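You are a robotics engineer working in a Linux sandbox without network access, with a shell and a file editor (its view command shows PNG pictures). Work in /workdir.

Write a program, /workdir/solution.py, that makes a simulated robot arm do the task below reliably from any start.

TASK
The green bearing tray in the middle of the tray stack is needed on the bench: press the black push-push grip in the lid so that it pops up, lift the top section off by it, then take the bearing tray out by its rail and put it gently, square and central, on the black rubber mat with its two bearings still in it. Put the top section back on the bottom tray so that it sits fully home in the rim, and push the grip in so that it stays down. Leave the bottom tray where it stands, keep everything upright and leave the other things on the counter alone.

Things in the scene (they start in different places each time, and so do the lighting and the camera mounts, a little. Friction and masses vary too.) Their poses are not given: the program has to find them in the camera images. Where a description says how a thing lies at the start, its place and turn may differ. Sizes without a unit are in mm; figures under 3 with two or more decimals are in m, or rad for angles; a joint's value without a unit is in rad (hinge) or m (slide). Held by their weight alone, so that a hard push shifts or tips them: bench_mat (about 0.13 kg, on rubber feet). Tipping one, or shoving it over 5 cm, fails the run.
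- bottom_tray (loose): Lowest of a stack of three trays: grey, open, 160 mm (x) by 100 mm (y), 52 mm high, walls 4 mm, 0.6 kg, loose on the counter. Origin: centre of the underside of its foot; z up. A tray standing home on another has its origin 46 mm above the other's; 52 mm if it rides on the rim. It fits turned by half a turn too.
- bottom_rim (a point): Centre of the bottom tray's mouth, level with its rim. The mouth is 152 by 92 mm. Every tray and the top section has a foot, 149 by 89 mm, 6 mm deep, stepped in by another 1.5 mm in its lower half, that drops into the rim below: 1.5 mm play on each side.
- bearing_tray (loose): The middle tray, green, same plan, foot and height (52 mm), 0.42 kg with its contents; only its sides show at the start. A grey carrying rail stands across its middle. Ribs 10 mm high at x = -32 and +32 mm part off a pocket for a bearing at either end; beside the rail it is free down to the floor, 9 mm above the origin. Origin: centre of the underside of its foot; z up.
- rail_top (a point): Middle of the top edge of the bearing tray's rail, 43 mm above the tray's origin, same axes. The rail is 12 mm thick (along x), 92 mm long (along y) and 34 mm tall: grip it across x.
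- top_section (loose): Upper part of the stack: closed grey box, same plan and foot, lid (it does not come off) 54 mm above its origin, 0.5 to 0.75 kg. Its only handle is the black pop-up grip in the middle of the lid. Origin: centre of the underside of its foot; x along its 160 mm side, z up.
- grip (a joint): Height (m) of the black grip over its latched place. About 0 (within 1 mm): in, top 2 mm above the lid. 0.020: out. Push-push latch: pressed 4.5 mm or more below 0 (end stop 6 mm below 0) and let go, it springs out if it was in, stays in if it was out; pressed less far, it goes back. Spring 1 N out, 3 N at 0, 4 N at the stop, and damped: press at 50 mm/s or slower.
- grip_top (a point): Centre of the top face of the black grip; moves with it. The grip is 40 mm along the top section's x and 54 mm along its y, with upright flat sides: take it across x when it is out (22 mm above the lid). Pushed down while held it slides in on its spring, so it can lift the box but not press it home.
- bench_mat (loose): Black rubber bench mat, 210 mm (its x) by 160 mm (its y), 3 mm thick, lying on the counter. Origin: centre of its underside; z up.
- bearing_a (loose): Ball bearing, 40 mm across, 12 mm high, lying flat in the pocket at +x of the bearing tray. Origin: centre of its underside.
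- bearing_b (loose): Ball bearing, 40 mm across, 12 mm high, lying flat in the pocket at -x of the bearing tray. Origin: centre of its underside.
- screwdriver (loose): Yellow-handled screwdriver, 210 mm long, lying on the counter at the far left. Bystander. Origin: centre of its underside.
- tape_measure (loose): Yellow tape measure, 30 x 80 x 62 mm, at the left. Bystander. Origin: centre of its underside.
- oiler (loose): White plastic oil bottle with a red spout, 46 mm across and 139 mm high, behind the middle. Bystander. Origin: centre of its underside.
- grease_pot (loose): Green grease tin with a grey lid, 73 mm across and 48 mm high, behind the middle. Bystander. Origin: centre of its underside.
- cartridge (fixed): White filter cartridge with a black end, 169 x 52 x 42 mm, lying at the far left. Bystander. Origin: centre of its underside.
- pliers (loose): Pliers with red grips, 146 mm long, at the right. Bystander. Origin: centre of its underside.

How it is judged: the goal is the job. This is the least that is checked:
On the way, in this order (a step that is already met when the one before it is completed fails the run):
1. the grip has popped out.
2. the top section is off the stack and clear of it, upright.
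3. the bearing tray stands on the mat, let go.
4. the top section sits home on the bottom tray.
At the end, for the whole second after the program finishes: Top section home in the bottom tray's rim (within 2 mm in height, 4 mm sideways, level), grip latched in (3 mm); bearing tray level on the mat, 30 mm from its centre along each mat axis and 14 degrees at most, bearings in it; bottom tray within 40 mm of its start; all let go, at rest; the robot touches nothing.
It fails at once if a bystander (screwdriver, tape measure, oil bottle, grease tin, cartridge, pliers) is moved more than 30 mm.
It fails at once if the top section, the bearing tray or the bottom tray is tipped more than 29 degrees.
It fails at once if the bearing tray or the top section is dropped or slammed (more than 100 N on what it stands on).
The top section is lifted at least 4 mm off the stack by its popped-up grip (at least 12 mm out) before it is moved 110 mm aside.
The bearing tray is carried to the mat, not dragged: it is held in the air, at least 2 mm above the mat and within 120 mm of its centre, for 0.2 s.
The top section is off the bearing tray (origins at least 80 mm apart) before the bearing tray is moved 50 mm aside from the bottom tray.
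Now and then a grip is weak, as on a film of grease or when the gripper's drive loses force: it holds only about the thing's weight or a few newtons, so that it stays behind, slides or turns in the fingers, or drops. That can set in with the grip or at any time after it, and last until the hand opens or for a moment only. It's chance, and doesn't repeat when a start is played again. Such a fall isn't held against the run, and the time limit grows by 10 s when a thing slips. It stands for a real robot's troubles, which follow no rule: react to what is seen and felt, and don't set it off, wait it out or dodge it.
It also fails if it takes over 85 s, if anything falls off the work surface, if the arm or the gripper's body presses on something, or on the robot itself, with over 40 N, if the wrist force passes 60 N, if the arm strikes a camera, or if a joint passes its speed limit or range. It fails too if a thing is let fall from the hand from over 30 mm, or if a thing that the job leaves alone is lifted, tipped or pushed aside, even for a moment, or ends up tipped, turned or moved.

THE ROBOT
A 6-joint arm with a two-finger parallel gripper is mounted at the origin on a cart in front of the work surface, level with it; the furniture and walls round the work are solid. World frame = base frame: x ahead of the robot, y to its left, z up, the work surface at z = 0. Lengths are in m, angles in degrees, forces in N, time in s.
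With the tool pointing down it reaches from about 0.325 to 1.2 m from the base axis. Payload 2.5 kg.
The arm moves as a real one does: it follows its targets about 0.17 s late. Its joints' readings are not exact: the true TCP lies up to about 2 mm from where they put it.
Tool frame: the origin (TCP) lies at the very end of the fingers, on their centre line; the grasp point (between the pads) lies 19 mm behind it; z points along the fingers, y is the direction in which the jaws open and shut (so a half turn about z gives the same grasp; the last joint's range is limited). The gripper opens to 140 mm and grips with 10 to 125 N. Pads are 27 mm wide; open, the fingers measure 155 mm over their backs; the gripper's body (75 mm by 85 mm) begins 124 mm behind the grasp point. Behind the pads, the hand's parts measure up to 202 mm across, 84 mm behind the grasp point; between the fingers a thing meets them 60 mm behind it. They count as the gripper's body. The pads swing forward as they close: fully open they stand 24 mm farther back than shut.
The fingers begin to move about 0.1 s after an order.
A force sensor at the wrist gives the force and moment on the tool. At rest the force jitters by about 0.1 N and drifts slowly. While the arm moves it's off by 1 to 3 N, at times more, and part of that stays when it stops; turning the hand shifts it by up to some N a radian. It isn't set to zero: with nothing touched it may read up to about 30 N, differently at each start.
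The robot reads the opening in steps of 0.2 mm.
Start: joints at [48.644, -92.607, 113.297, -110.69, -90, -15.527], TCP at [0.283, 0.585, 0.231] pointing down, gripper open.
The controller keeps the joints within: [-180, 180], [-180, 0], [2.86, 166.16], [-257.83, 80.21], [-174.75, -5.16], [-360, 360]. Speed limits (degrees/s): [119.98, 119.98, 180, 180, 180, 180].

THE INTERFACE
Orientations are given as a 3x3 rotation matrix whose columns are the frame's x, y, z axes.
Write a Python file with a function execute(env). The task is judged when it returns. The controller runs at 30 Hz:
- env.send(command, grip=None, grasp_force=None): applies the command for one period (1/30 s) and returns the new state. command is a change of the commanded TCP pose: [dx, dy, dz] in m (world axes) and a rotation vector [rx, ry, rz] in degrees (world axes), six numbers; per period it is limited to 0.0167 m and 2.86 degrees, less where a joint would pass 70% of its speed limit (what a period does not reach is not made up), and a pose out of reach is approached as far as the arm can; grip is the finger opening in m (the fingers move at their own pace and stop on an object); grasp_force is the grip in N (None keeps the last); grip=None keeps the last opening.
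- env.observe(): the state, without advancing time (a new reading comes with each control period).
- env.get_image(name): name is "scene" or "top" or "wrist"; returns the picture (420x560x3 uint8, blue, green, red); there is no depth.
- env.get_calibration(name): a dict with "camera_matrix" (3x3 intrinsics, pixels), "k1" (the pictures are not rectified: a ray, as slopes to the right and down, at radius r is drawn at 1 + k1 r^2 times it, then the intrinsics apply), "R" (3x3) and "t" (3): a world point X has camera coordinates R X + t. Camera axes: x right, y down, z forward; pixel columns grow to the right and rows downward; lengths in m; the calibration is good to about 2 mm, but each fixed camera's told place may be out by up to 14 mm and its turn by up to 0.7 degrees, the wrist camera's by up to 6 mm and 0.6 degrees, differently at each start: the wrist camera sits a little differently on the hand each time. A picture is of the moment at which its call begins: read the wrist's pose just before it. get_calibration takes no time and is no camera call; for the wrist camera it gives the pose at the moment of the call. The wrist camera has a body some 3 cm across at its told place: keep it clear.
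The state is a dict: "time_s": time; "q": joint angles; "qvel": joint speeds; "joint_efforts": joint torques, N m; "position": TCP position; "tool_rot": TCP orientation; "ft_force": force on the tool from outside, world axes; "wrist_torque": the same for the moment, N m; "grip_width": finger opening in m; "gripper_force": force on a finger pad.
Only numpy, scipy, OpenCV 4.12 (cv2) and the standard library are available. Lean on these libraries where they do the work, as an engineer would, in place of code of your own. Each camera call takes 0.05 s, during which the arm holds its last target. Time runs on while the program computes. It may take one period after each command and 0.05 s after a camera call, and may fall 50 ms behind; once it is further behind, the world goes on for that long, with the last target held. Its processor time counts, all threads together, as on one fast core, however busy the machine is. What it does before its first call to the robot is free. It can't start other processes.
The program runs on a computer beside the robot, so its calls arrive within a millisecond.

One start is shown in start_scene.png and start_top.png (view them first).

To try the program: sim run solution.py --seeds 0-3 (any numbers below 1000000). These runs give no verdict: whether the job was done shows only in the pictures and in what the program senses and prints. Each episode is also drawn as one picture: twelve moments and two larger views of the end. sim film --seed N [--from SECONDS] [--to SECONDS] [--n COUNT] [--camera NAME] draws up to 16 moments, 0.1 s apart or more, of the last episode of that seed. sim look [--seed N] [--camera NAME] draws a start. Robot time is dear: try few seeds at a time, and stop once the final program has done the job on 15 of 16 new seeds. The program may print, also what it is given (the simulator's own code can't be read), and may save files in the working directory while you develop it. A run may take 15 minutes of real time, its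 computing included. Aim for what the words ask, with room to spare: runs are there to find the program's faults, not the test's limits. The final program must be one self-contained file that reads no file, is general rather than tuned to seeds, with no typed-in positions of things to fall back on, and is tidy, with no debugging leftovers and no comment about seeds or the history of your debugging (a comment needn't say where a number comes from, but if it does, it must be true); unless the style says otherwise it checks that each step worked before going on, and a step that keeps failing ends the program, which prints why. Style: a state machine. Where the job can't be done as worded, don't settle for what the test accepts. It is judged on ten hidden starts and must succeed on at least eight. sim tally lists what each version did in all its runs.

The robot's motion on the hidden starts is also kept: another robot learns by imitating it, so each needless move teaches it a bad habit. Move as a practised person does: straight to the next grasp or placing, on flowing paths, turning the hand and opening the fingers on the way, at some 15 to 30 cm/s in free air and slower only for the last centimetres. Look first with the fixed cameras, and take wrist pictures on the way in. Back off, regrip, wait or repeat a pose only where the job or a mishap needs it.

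View /workdir/start_scene.png

View /workdir/start_top.png

```bash
cd /workdir; ls -la; sim --help; sim run --help; sim look --help; sim film --help; nproc; python3 -V
```

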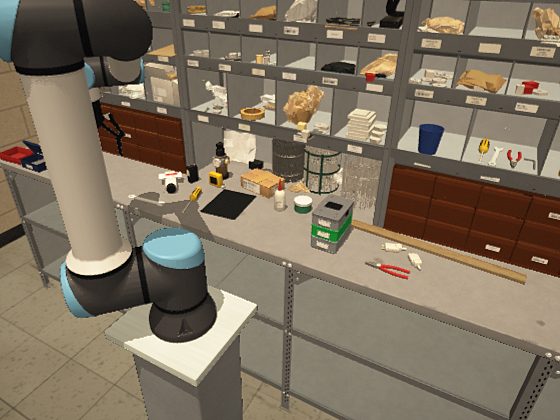

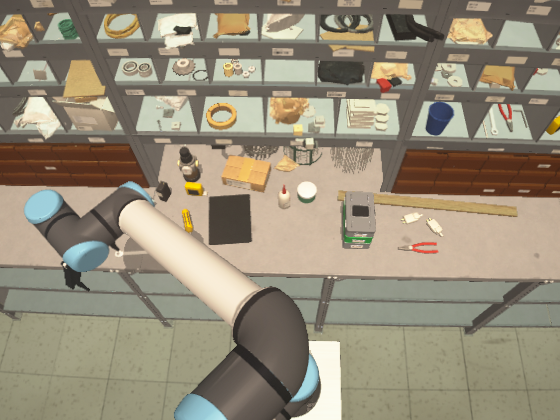

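```text
total 688
drwxr-xr-x  3 agent agent   4096 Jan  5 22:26 .
drwxr-xr-x 23 root  root    4096 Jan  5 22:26 ..
drwxr-xr-x  2 agent agent   4096 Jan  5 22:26 pics
-rw-r--r--  1 agent agent 384205 Jan  1  1970 start_scene.png
-rw-r--r--  1 agent agent 304596 Jan  1  1970 start_top.png
usage: sim [-h] {run,look,film,tally} ...

positional arguments:
  {run,look,film,tally}

options:
  -h, --help            show this help message and exit
usage: sim run [-h] [--seeds SEEDS] [--film] program

positional arguments:
  program

options:
  -h, --help     show this help message and exit
  --seeds SEEDS
  --film
usage: sim look [-h] [--seed SEED] [--camera CAMERA]

options:
  -h, --help       show this help message and exit
  --seed SEED
  --camera CAMERA
usage: sim film [-h] [--seed SEED] [--from START] [--to STOP] [--n N]
                [--camera CAMERA]

options:
  -h, --help       show this help message and exit
  --seed SEED
  --from START
  --to STOP
  --n N
  --camera CAMERA
4
Python 3.13.15
```

```bash
cd /workdir; mkdir -p d; cat > probe.py <<'E'
import numpy as np, cv2, pickle, time
def execute(env):
    s=env.observe(); d={'s':s}
    for n in ('scene','top','wrist'):
        d[n]=(env.get_calibration(n),env.get_image(n))
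    print(s)
    for n in ('scene','top','wrist'): print(n,d[n][0])
    import os
    k=len([f for f in os.listdir('d') if f.startswith('start')])
    pickle.dump(d,open('d/start_%d_%d.pkl'%(k,int(d['top'][1].sum())%10000),'wb'))
E
time sim run probe.py --seeds 0-0; ls d pics; sim look --seed 1 --camera top
```

```text
seed 0: ran (1.45 s)
  peaks (forces smoothed over 0.04 s; joint_speed as a share of its limit): {'wrist_N': 0.03, 'joint_speed': 0.0}
  printed:
    {'time_s': 0.0, 'q': array([  48.64293037,  -92.60782327,  113.29894303, -110.68926907,
            -90.00025636,  -15.53024965]), 'qvel': array([ 0.04138754, -0.03014699, -0.0923379 , -0.04343493, -0.07973166,
           -0.00231221]), 'joint_efforts': array([ 2.05245046e-02, -4.01063124e+01, -4.47095612e+01, -4.28274708e+00,
           -1.36366143e-02,  8.41723904e-03]), 'position': array([0.28320143, 0.58504941, 0.23119393]), 'tool_rot': array([[ 4.35652488e-01,  9.00114942e-01, -1.79841415e-05],
           [ 9.00114942e-01, -4.35652488e-01, -2.72014914e-05],
           [-3.23193048e-05, -4.33739710e-06, -9.99999999e-01]]), 'ft_force': array([  3.8981582 ,   7.57618475, -12.69546265]), 'wrist_torque': array([ 0.17805385, -0.22374482, -0.07802313]), 'gripper_force': 0.0, 'grip_width': 0.13991900000000002}
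    scene {'camera_matrix': array([[415.64607147,   0.        , 272.22838969],
           [  0.        , 415.64607147, 200.27412485],
           [  0.        ,   0.        ,   1.        ]]), 'k1': 0.0011335358233228723, 'R': array([[ 0.45762546, -0.88845684, -0.03497686],
           [-0.43955744, -0.19186192, -0.87748405],
           [ 0.77289598,  0.41693338, -0.47832872]]), 't': array([-0.24263544,  0.34028242,  1.19580091])}
    top {'camera_matrix': array([[452.32078996,   0.        , 282.86962768],
           [  0.        , 452.32078996, 215.60083397],
           [  0.        ,   0.        ,   1.        ]]), 'k1': -0.08484327026180795, 'R': array([[ 0.01329621, -0.99990917,  0.00220609],
           [-0.87095916, -0.01266522, -0.49119216],
           [ 0.49117548,  0.00460958, -0.87104845]]), 't': array([0.02881079, 0.56121036, 1.38934648])}
    wrist {'camera_matrix': array([[459.94803119,   0.        , 270.73183914],
           [  0.        , 459.94803119, 207.06703648],
           [  0.        ,   0.        ,   1.        ]]), 'k1': -0.14747105455497717, 'R': array([[ 8.99824384e-01, -4.36252191e-01,  3.21322121e-04],
           [-4.22401899e-01, -8.71071841e-01,  2.50620195e-01],
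           [-1.09053715e-01, -2.25649890e-01, -9.68085438e-01]]), 't': array([0.00940912, 0.59728392, 0.62390011])}
1 run
d:
start_0_9689.pkl

pics:
picture: /workdir/pics/look_1.png

real	0m7.677s
user	0m0.021s
sys	0m0.012s
```

```bash
cd /workdir; sim run probe.py --seeds 1-7 | grep seed; ls d pics; cat > v.py <<'E'
import pickle,glob,cv2,numpy as np
T=[];S=[];W=[]
for f in sorted(glob.glob('d/start*')):
    d=pickle.load(open(f,'rb'))
    for n in ('scene','top','wrist'):
        c=d[n][0]; p=-c['R'].T@c['t']
        if n=='wrist': p=d['s']['tool_rot'].T@(p-d['s']['position']); print(d['s']['tool_rot'].T@c['R'].T)
        print(f,n,p.round(3),c['k1'],c['camera_matrix'][0,0])
    T.append(cv2.resize(d['top'][1][130:290,140:460],None,fx=3,fy=3,interpolation=cv2.INTER_CUBIC))
    S.append(cv2.resize(d['scene'][1][140:300,130:450],None,fx=3,fy=3,interpolation=cv2.INTER_CUBIC))
    W.append(d['wrist'][1])
g=lambda L:np.vstack([np.hstack(L[i:i+2]) for i in range(0,8,2)])
cv2.imwrite('T.png',g(T));cv2.imwrite('S.png',g(S));cv2.imwrite('W.png',np.hstack(W[:2]))
E
python3 v.py
```

View /workdir/T.png

View /workdir/S.png

View /workdir/W.png

```text
seed 1: ran (1.45 s)
seed 2: ran (1.45 s)
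seed 3: ran (1.45 s)
seed 4: ran (1.45 s)
seed 5: ran (1.45 s)
seed 6: ran (1.45 s)
seed 7: ran (1.45 s)
d:
start_0_9689.pkl
start_1_760.pkl
start_2_1880.pkl
start_3_9503.pkl
start_4_3417.pkl
start_5_2594.pkl
start_6_5627.pkl
start_7_6039.pkl

pics:
look_1.png
d/start_0_9689.pkl scene [-0.664 -0.649  0.862] 0.0011335358233228723 415.6460714684846
d/start_0_9689.pkl top [-0.194  0.03   1.486] -0.08484327026180795 452.32078996385593
[[-6.66394222e-04 -9.68093318e-01 -2.50589072e-01]
 [ 9.99999725e-01 -7.26733258e-04  1.48256955e-04]
 [-3.25637980e-04 -2.50588904e-01  9.68093536e-01]]
d/start_0_9689.pkl wrist [ 0.085 -0.009 -0.223] -0.14747105455497717 459.9480311888061
d/start_1_760.pkl scene [-0.644 -0.628  0.857] 0.0011335358233228723 415.6460714684846
d/start_1_760.pkl top [-0.204  0.022  1.475] -0.08484327026180795 452.32078996385593
[[-6.24959458e-04 -9.68083911e-01 -2.50625518e-01]
 [ 9.99999753e-01 -6.85860646e-04  1.55655953e-04]
 [-3.22582203e-04 -2.50625358e-01  9.68084101e-01]]
d/start_1_760.pkl wrist [ 0.085 -0.009 -0.223] -0.14747105455497717 459.9480311888061
d/start_2_1880.pkl scene [-0.659 -0.629  0.868] 0.0011335358233228723 415.6460714684846
d/start_2_1880.pkl top [-0.197  0.011  1.506] -0.08484327026180795 452.32078996385593
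[[-6.47696880e-04 -9.68083368e-01 -2.50627559e-01]
 [ 9.99999726e-01 -7.16541857e-04  1.83441722e-04]
 [-3.57172017e-04 -2.50627372e-01  9.68083567e-01]]
d/start_2_1880.pkl wrist [ 0.085 -0.009 -0.223] -0.14747105455497717 459.9480311888061
d/start_3_9503.pkl scene [-0.653 -0.621  0.886] 0.0011335358233228723 415.6460714684846
d/start_3_9503.pkl top [-0.2    0.019  1.468] -0.08484327026180795 452.32078996385593
[[-6.45892924e-04 -9.68095663e-01 -2.50580068e-01]
 [ 9.99999733e-01 -7.10746157e-04  1.68319537e-04]
 [-3.41048234e-04 -2.50579892e-01  9.68095864e-01]]
d/start_3_9503.pkl wrist [ 0.085 -0.009 -0.223] -0.14747105455497717 459.9480311888061
d/start_4_3417.pkl scene [-0.671 -0.643  0.863] 0.0011335358233228723 415.6460714684846
d/start_4_3417.pkl top [-0.211  0.01   1.513] -0.08484327026180795 452.32078996385593
[[-6.38665394e-04 -9.68095343e-01 -2.50581322e-01]
 [ 9.99999749e-01 -6.95168273e-04  1.36977223e-04]
 [-3.06803197e-04 -2.50581172e-01  9.68095544e-01]]
d/start_4_3417.pkl wrist [ 0.085 -0.009 -0.223] -0.14747105455497717 459.9480311888061
d/start_5_2594.pkl scene [-0.653 -0.616  0.86 ] 0.0011335358233228723 415.6460714684846
d/start_5_2594.pkl top [-0.223  0.018  1.5  ] -0.08484327026180795 452.32078996385593
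[[-6.82936797e-04 -9.68073139e-01 -2.50666973e-01]
 [ 9.99999715e-01 -7.41629845e-04  1.39688644e-04]
 [-3.21130932e-04 -2.50666806e-01  9.68073370e-01]]
d/start_5_2594.pkl wrist [ 0.085 -0.009 -0.223] -0.14747105455497717 459.9480311888061
d/start_6_5627.pkl scene [-0.644 -0.614  0.886] 0.0011335358233228723 415.6460714684846
d/start_6_5627.pkl top [-2.190e-01  1.000e-03  1.507e+00] -0.08484327026180795 452.32078996385593
[[-5.81659471e-04 -9.68081728e-01 -2.50634055e-01]
 [ 9.99999791e-01 -6.34027820e-04  1.28200447e-04]
 [-2.83017474e-04 -2.50633928e-01  9.68081894e-01]]
d/start_6_5627.pkl wrist [ 0.085 -0.009 -0.223] -0.14747105455497717 459.9480311888061
d/start_7_6039.pkl scene [-0.68  -0.636  0.854] 0.0011335358233228723 415.6460714684846
d/start_7_6039.pkl top [-0.205  0.027  1.474] -0.08484327026180795 452.32078996385593
[[-6.45203686e-04 -9.68076278e-01 -2.50654948e-01]
 [ 9.99999741e-01 -7.04770382e-04  1.47884450e-04]
 [-3.19817611e-04 -2.50654787e-01  9.68076482e-01]]
d/start_7_6039.pkl wrist [ 0.085 -0.009 -0.223] -0.14747105455497717 459.9480311888061
```

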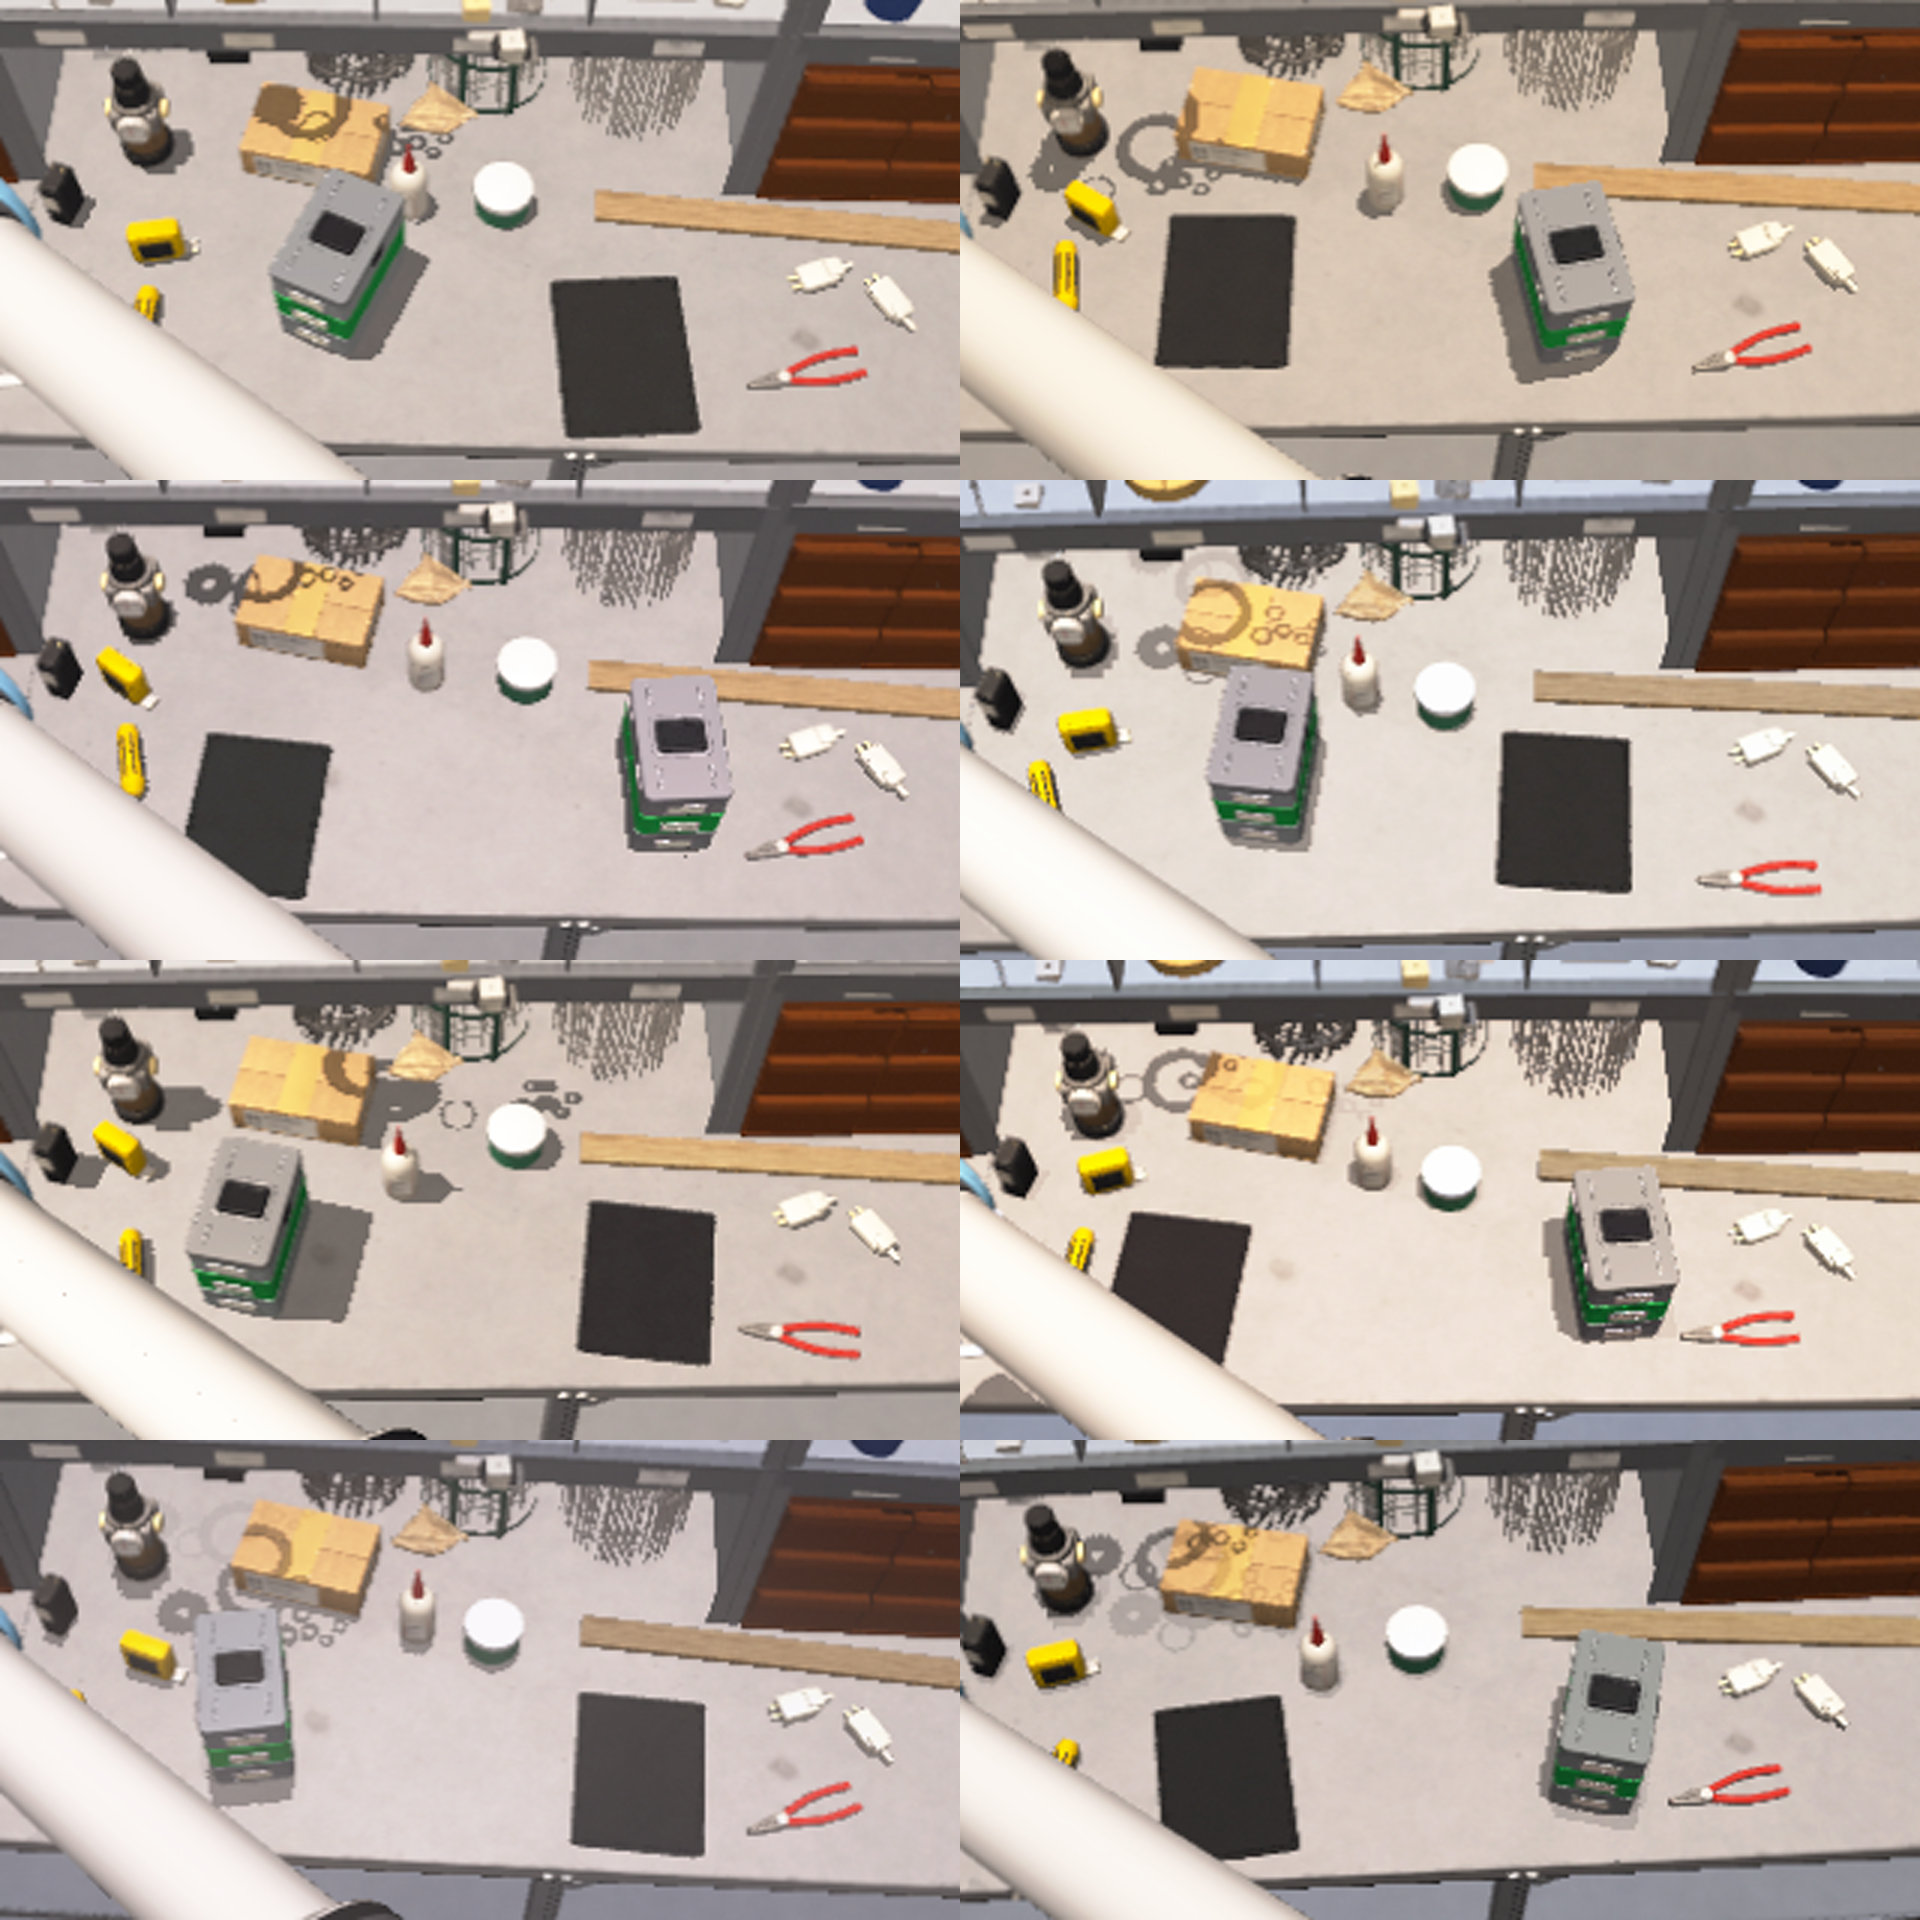

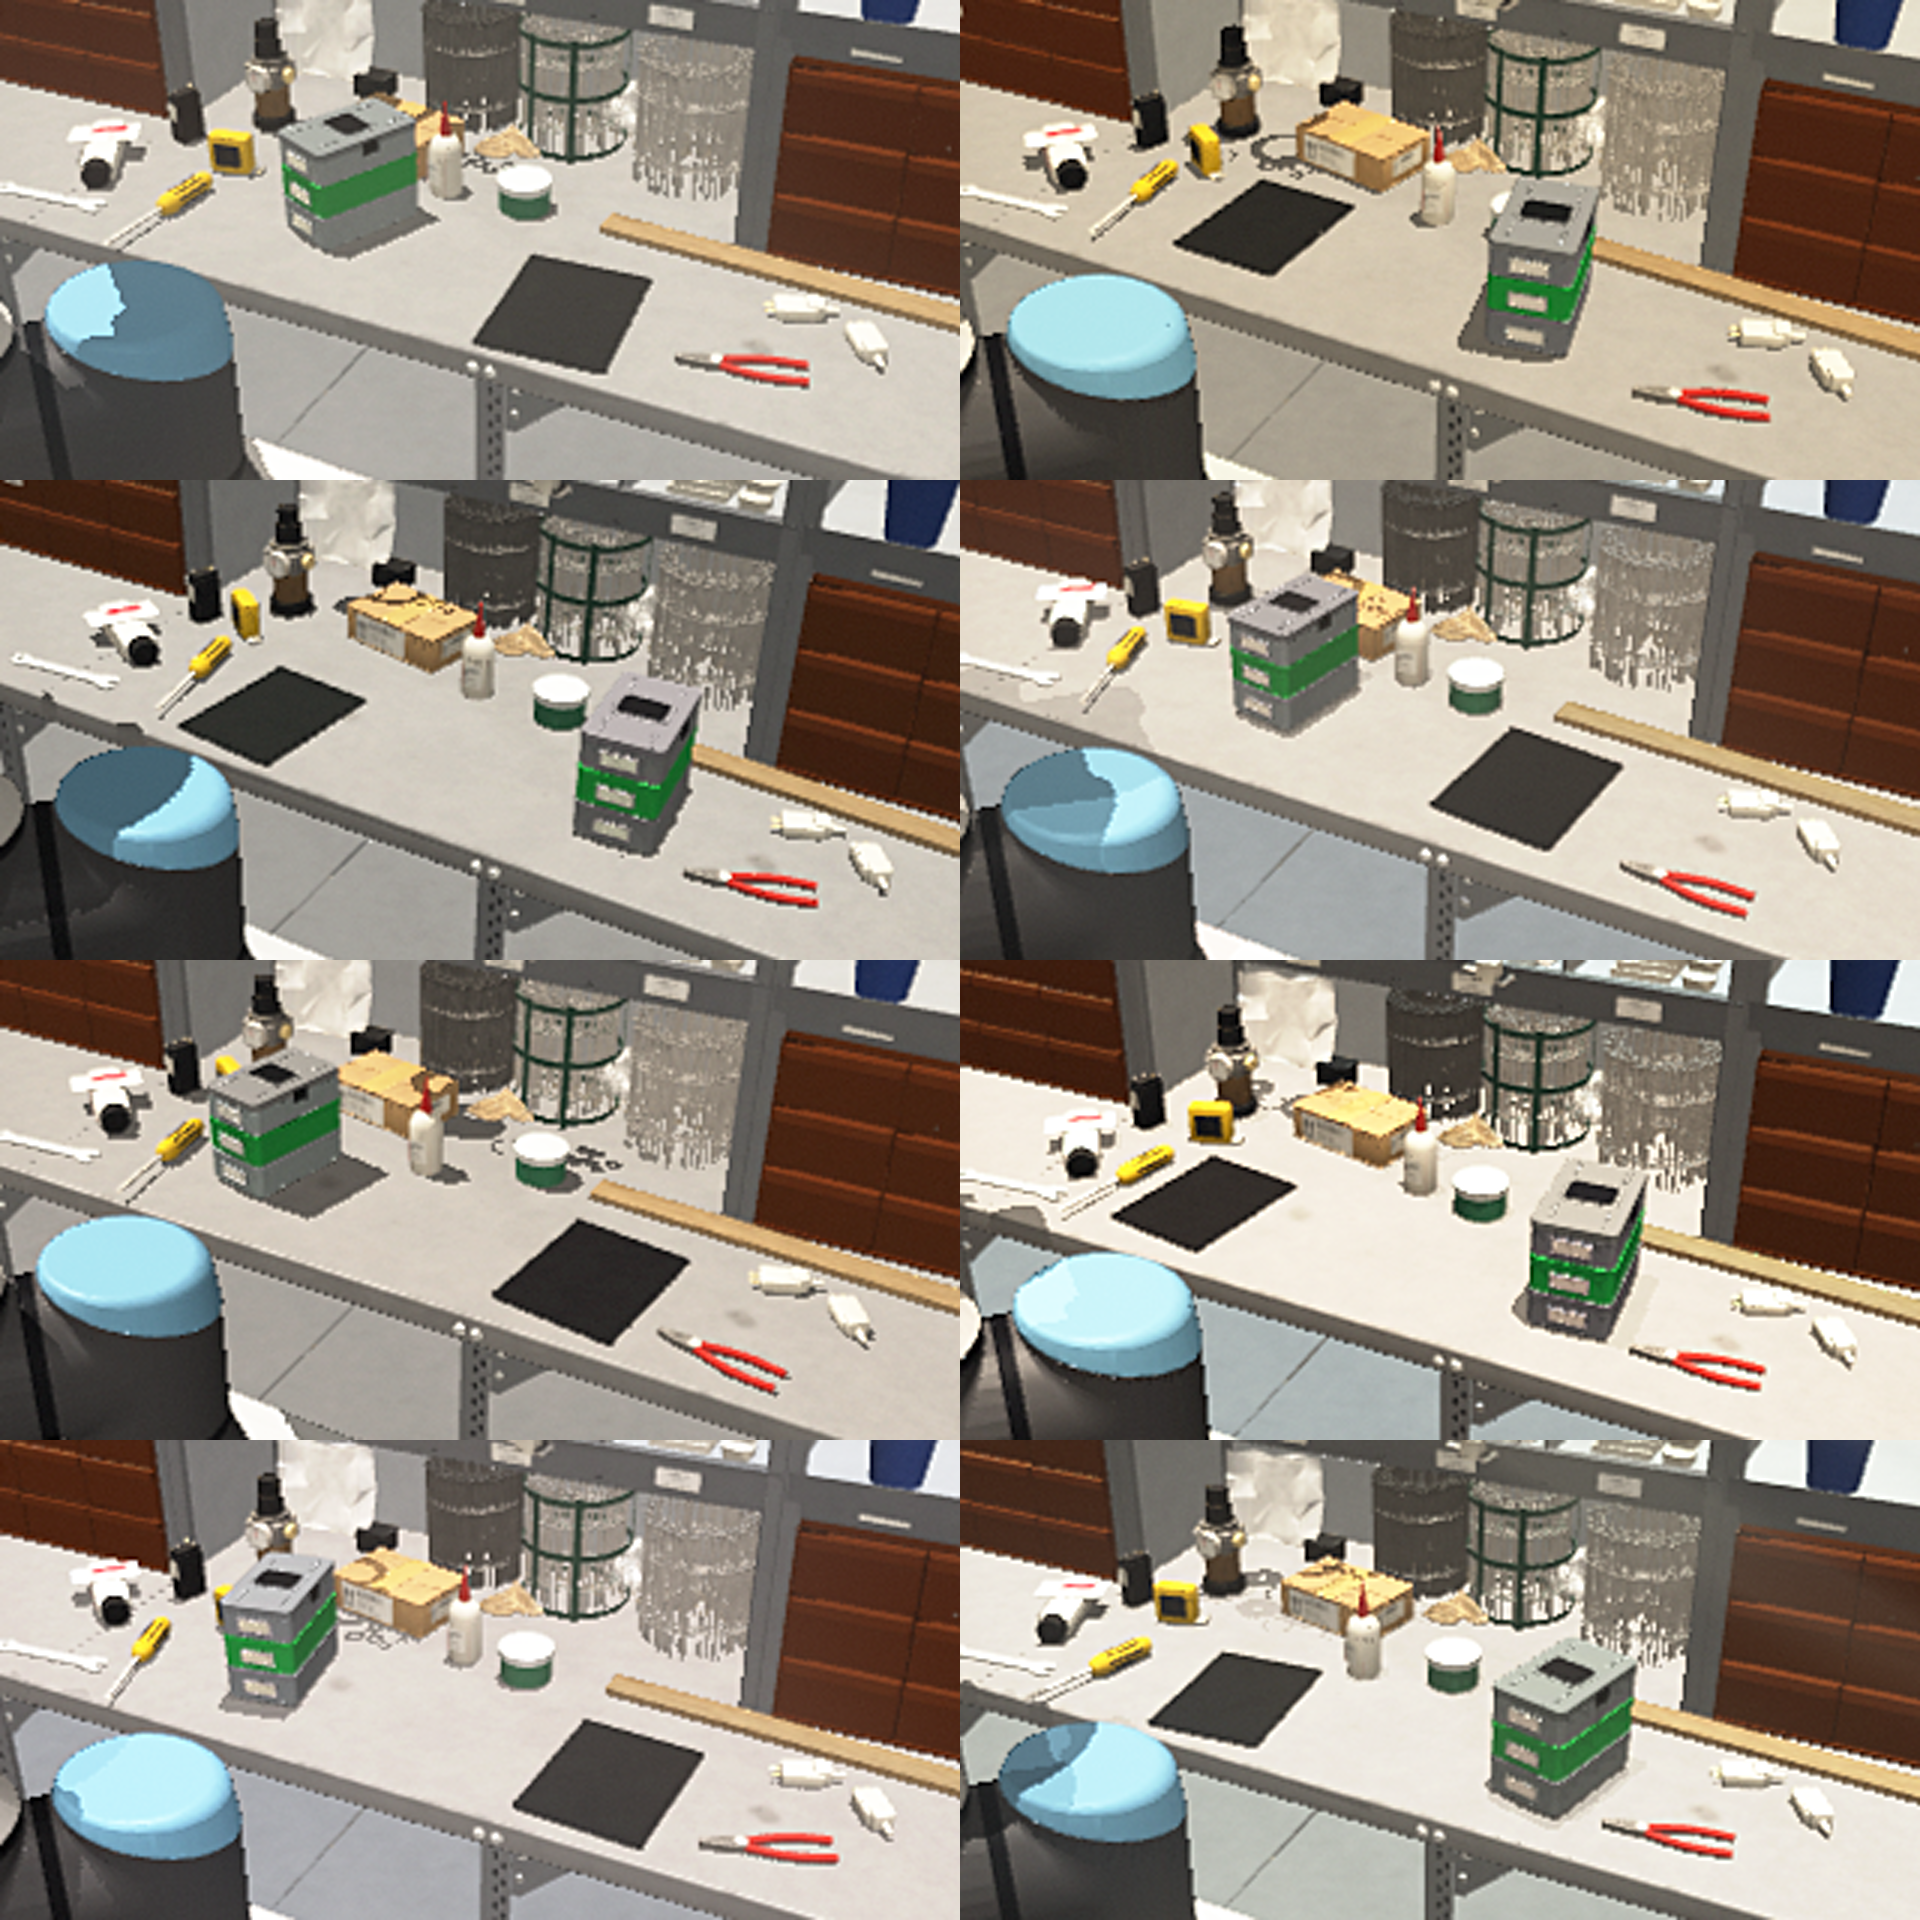

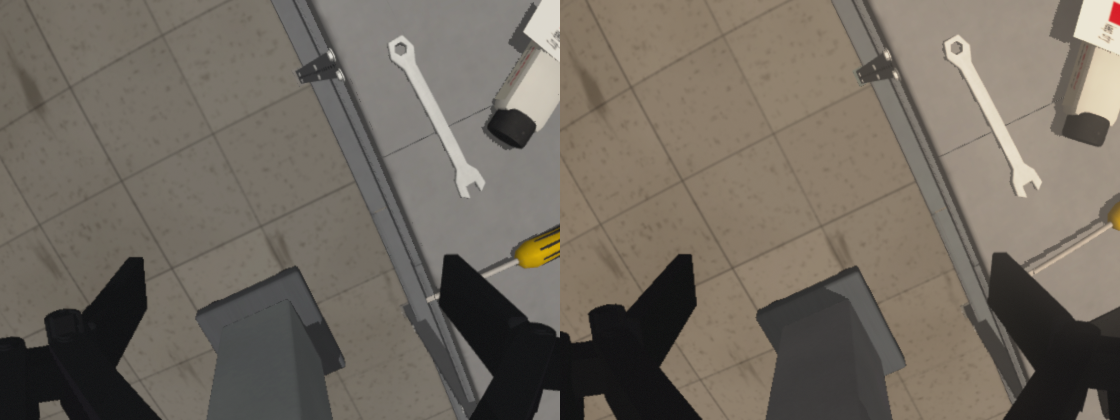

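```bash
cd /workdir; cat > v2.py <<'E'
import pickle,glob,cv2,numpy as np
def proj(c,X):
    P=X@c['R'].T+c['t']; u=P[...,:2]/P[...,2:]; u=u*(1+c['k1']*(u**2).sum(-1,keepdims=True)); K=c['camera_matrix']
    return u*K[0,0]+K[:2,2]
def ortho(c,im,z):
    x,y=np.meshgrid(np.arange(1.0,0.3,-.002),np.arange(.6,-.6,-.002),indexing='ij')
    u=proj(c,np.dstack([x,y,x*0+z])).astype('f')
    return cv2.remap(im,u,None,cv2.INTER_LINEAR)
R=[];F=[]
for f in sorted(glob.glob('d/start*')):
    d=pickle.load(open(f,'rb'))
    R.append(np.hstack([ortho(*d['top'],0),ortho(*d['top'],.148),ortho(*d['scene'],0)]))
    w=d['wrist'][1]
    F.append(cv2.resize((255*(np.hstack([w[230:370,50:170],w[230:370,410:530]])/255)**.5).astype('u1'),None,fx=2,fy=2,interpolation=cv2.INTER_NEAREST))
cv2.imwrite('T.png',np.vstack(R[:5]));cv2.imwrite('W.png',np.vstack([np.hstack(F[:4]),np.hstack(F[4:])]))
E
python3 v2.py
```

View /workdir/T.png

View /workdir/W.png

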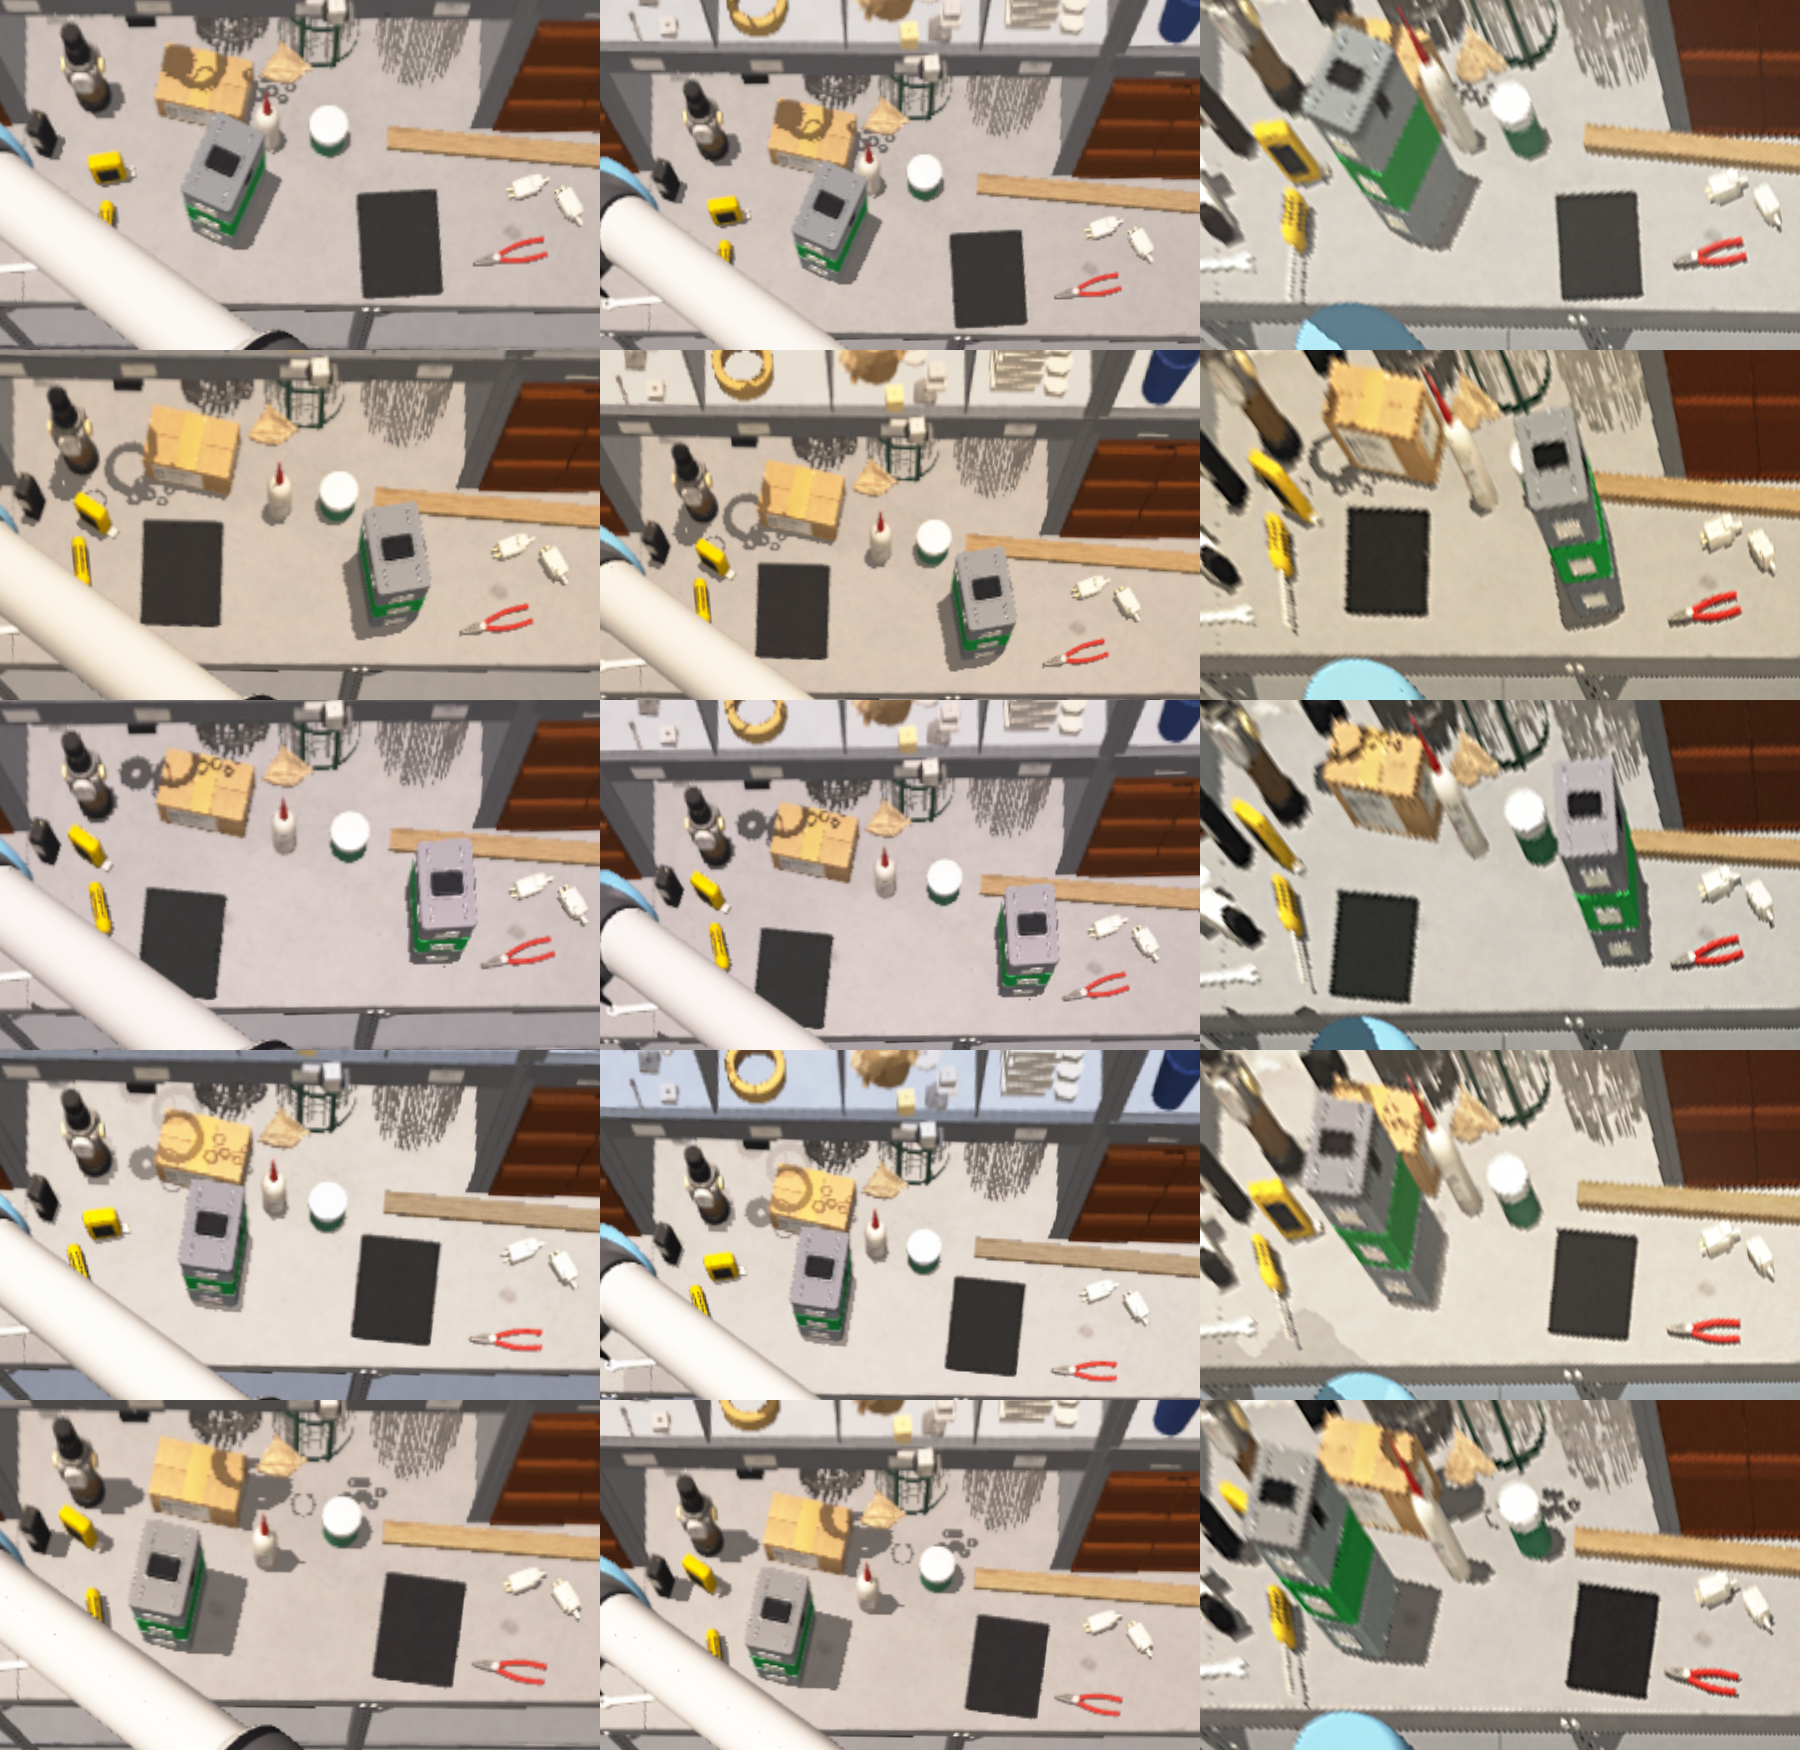

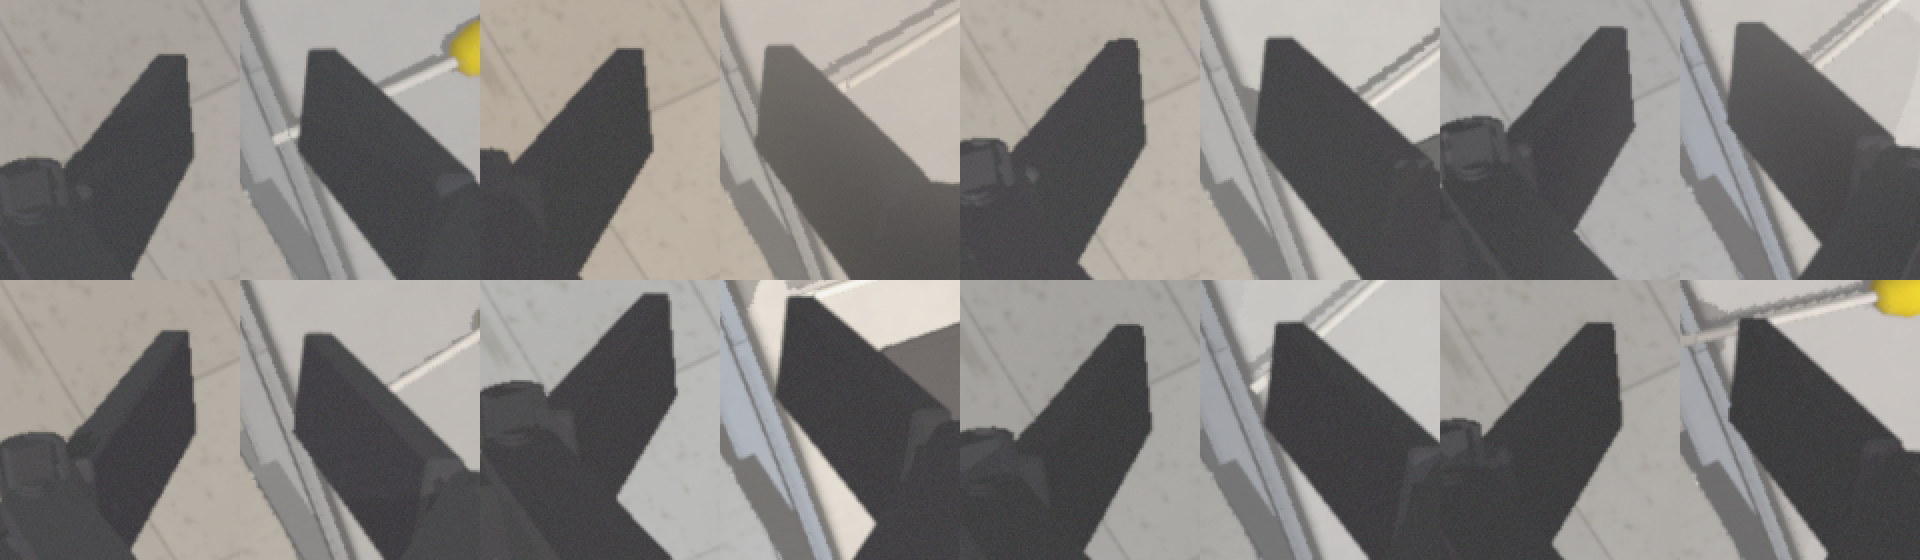

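```bash
cd /workdir; cat > ex.py <<'E'
import numpy as np, cv2, pickle
def proj(c,X):
    P=X@c['R'].T+c['t']; u=P[...,:2]/P[...,2:]; u=u*(1+c['k1']*(u**2).sum(-1,keepdims=True)); K=c['camera_matrix']
    return u*K[0,0]+K[:2,2]
def execute(env):
    s=env.observe(); cmd=np.r_[s['position'],np.degrees(np.arctan2(s['tool_rot'][1,0],s['tool_rot'][0,0]))]
    L=[];I=[]
    def snap(tag):
        s=env.observe();c=env.get_calibration('wrist');im=env.get_image('wrist');I.append((tag,s,c,im));return c,im
    def step(p,grip=None,f=None):
        d=p-cmd; s=env.send([*d[:3],0,0,d[3]],grip,f); cmd[:]=p; L.append((cmd.copy(),s)); return s
    def go(p,T,grip=None,f=None,snaps=0,tag='mv'):
        a=cmd.copy();n=int(T*30)
        for i in range(1,n+1):
            u=i/n; step(a+(np.array(p)-a)*u*u*(3-2*u),grip,f)
            if snaps and i%snaps==0: snap(tag)
    def wait(T,grip=None,f=None): go(cmd.copy(),T,grip,f)
    try:
        snap('start')
        g=np.array([.59,.146]);yaw=67
        go([*g,.26,yaw],2.5,snaps=15);wait(.6)
        c,im=snap('over')
        x,y=np.meshgrid(g[0]+np.arange(-.08,.08,.0005),g[1]+np.arange(-.08,.08,.0005))
        o=cv2.remap(im,proj(c,np.dstack([x,y,x*0+.148])).astype('f'),None,1).max(2)
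        cs,_=cv2.findContours((o<45).astype('u1'),cv2.RETR_LIST,1)
        r=min([cv2.minAreaRect(k) for k in cs],key=lambda r:abs(min(r[1])-80)+abs(max(r[1])-108));print(r)
        g=g-.08+np.array(r[0])*.0005; a=r[2]+(0 if r[1][0]>r[1][1] else 90); yaw=a%180; print(g,yaw)
        for dy in (60,120,-40):
            go([*g,.22,yaw+dy],3.2 if dy<0 else 1.5);wait(.6);snap('yaw')
        go([*g,.22,yaw],1);wait(.6);snap('yaw')
        go([*g,.165,yaw],1,.01,20,snaps=10);wait(1);snap('low')
        f0=env.observe()['ft_force'][2]
        while cmd[2]>.136:
            s=step(cmd-[0,0,.0002,0])
            if s['ft_force'][2]-f0>7:break
        wait(.5)
        go([*g,.18,yaw],1);wait(.3);snap('popped');wait(.8,.07);snap('popped')
        go([*g,.151,yaw],.8);wait(.3);snap('pre');wait(1.2,.03,60);snap('held')
        go([*g,.18,yaw],.8);wait(.5);snap('lift')
        pk=[.53,-.01]
        go([*pk,.18,yaw],1.2,snaps=12);go([*pk,.07,yaw],1);wait(.5);snap('x');go([*pk,.056,yaw],1.4);wait(.4);snap('parked');wait(.6,.07);snap('rel')
        go([*pk,.17,yaw],1,snaps=15);go([*g,.15,yaw],1.2,.04,snaps=12);wait(.5);snap('tray')
        go([*g,.066,yaw],1,snaps=15);wait(.3);wait(1,0,60);snap('rail');go([*g,.16,yaw],1);wait(.5);snap('traylift')
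        m=[.51,-.2]
        go([*m,.16,92],2,snaps=10);go([*m,.035,92],1,snaps=10);wait(.5);snap('x')
        f0=env.observe()['ft_force'][2]
        while cmd[2]>.015:
            s=step(cmd-[0,0,.0003,0])
            if s['ft_force'][2]-f0>3:break
        wait(.5);wait(.6,.04);go([*m,.15,92],1,snaps=15);go([*pk,.15,yaw],1.2,.07,snaps=12);go([*pk,.059,yaw],1,snaps=15);wait(.3);wait(1,.03,60)
        go([*pk,.135,yaw],1);go([*g,.135,yaw],1.2,snaps=8);go([*g,.118,yaw],.6);wait(.5);snap('above');go([*g,.102,yaw],1.6);wait(.5);snap('home');wait(.6,.07);go([*g,.2,yaw],1,snaps=10)
    finally:
        pickle.dump((L,I),open('d/ex.pkl','wb'))
E
time sim run ex.py --seeds 0; ls pics; cat > v3.py <<'E'
import pickle,cv2,numpy as np
L,I=pickle.load(open('d/ex.pkl','rb'))
ims=[cv2.putText(im.copy(),'%d %s'%(i,t),(5,25),0,.9,(0,255,255),2) for i,(t,s,c,im) in enumerate(I)]
print(len(ims))
while len(ims)%20: ims.append(ims[0]*0)
for k in range(len(ims)//20): cv2.imwrite('W%d.png'%k,np.vstack([np.hstack(ims[k*20+i*4:k*20+i*4+4]) for i in range(5)]))
E
python3 v3.py; python3 -c "import matplotlib"
```

```text
seed 0: ran (58.68 s, 0.08 s of it while the program computed)
  peaks (forces smoothed over 0.04 s; joint_speed as a share of its limit): {'wrist_N': 42.4, 'joint_speed': 0.41}
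  printed:
    ((148.82444763183594, 160.28689575195312), (109.54967498779297, 78.74813842773438), 66.1612548828125)
    [0.58441222 0.14614345] 66.1612548828125
seed 0 drawn, picture: /workdir/pics/film_9_0.png
1 run
film_9_0.png
look_1.png
62

real	1m7.045s
user	0m0.029s
sys	0m0.000s
Traceback (most recent call last):
  File "<string>", line 1, in <module>
    import matplotlib
ModuleNotFoundError: No module named 'matplotlib'
```

View /workdir/pics/film_9_0.png

View /workdir/W0.png

View /workdir/W1.png

View /workdir/W2.png

```bash
cd /workdir; cat > v4.py <<'E'
import pickle,numpy as np
np.set_printoptions(suppress=True,precision=1,linewidth=200,floatmode='fixed')
L,I=pickle.load(open('d/ex.pkl','rb'))
for i,(c,s) in enumerate(L):
    t=s['time_s']
    if (t<3.5 and i%5==0) or (t>15 and i%(2 if 17.5<t<20.5 else 7)==0): print('%.2f'%t,'%.1f'%(c[2]*1e3),(s['position']-c[:3])*1e3,s['ft_force']-L[0][1]['ft_force'],'%.1f %.0f'%(s['grip_width']*1e3,s['gripper_force']))
E
python3 v4.py
```

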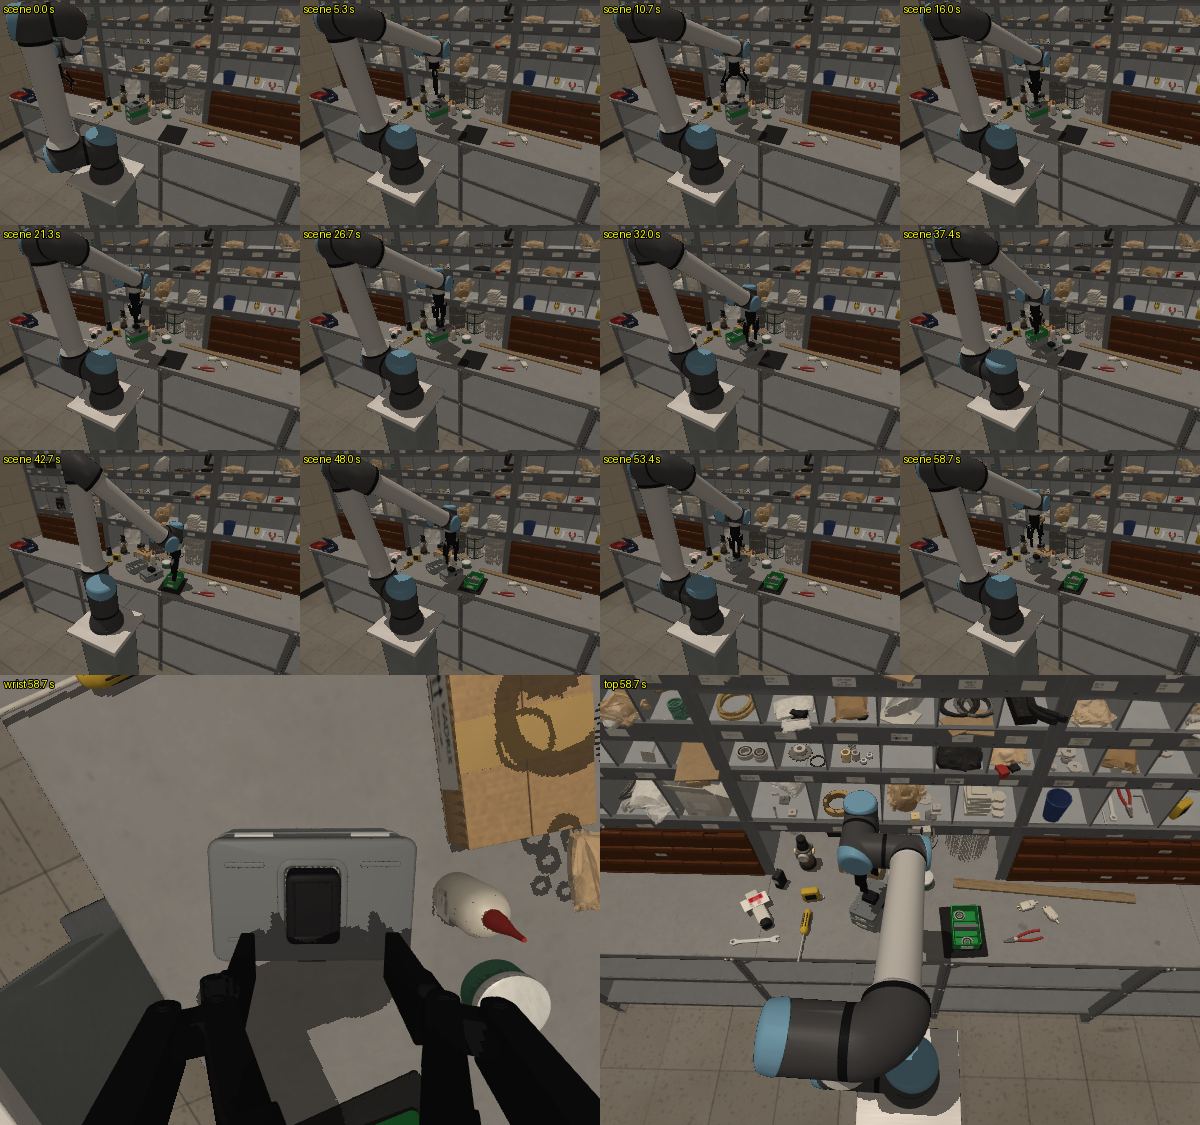

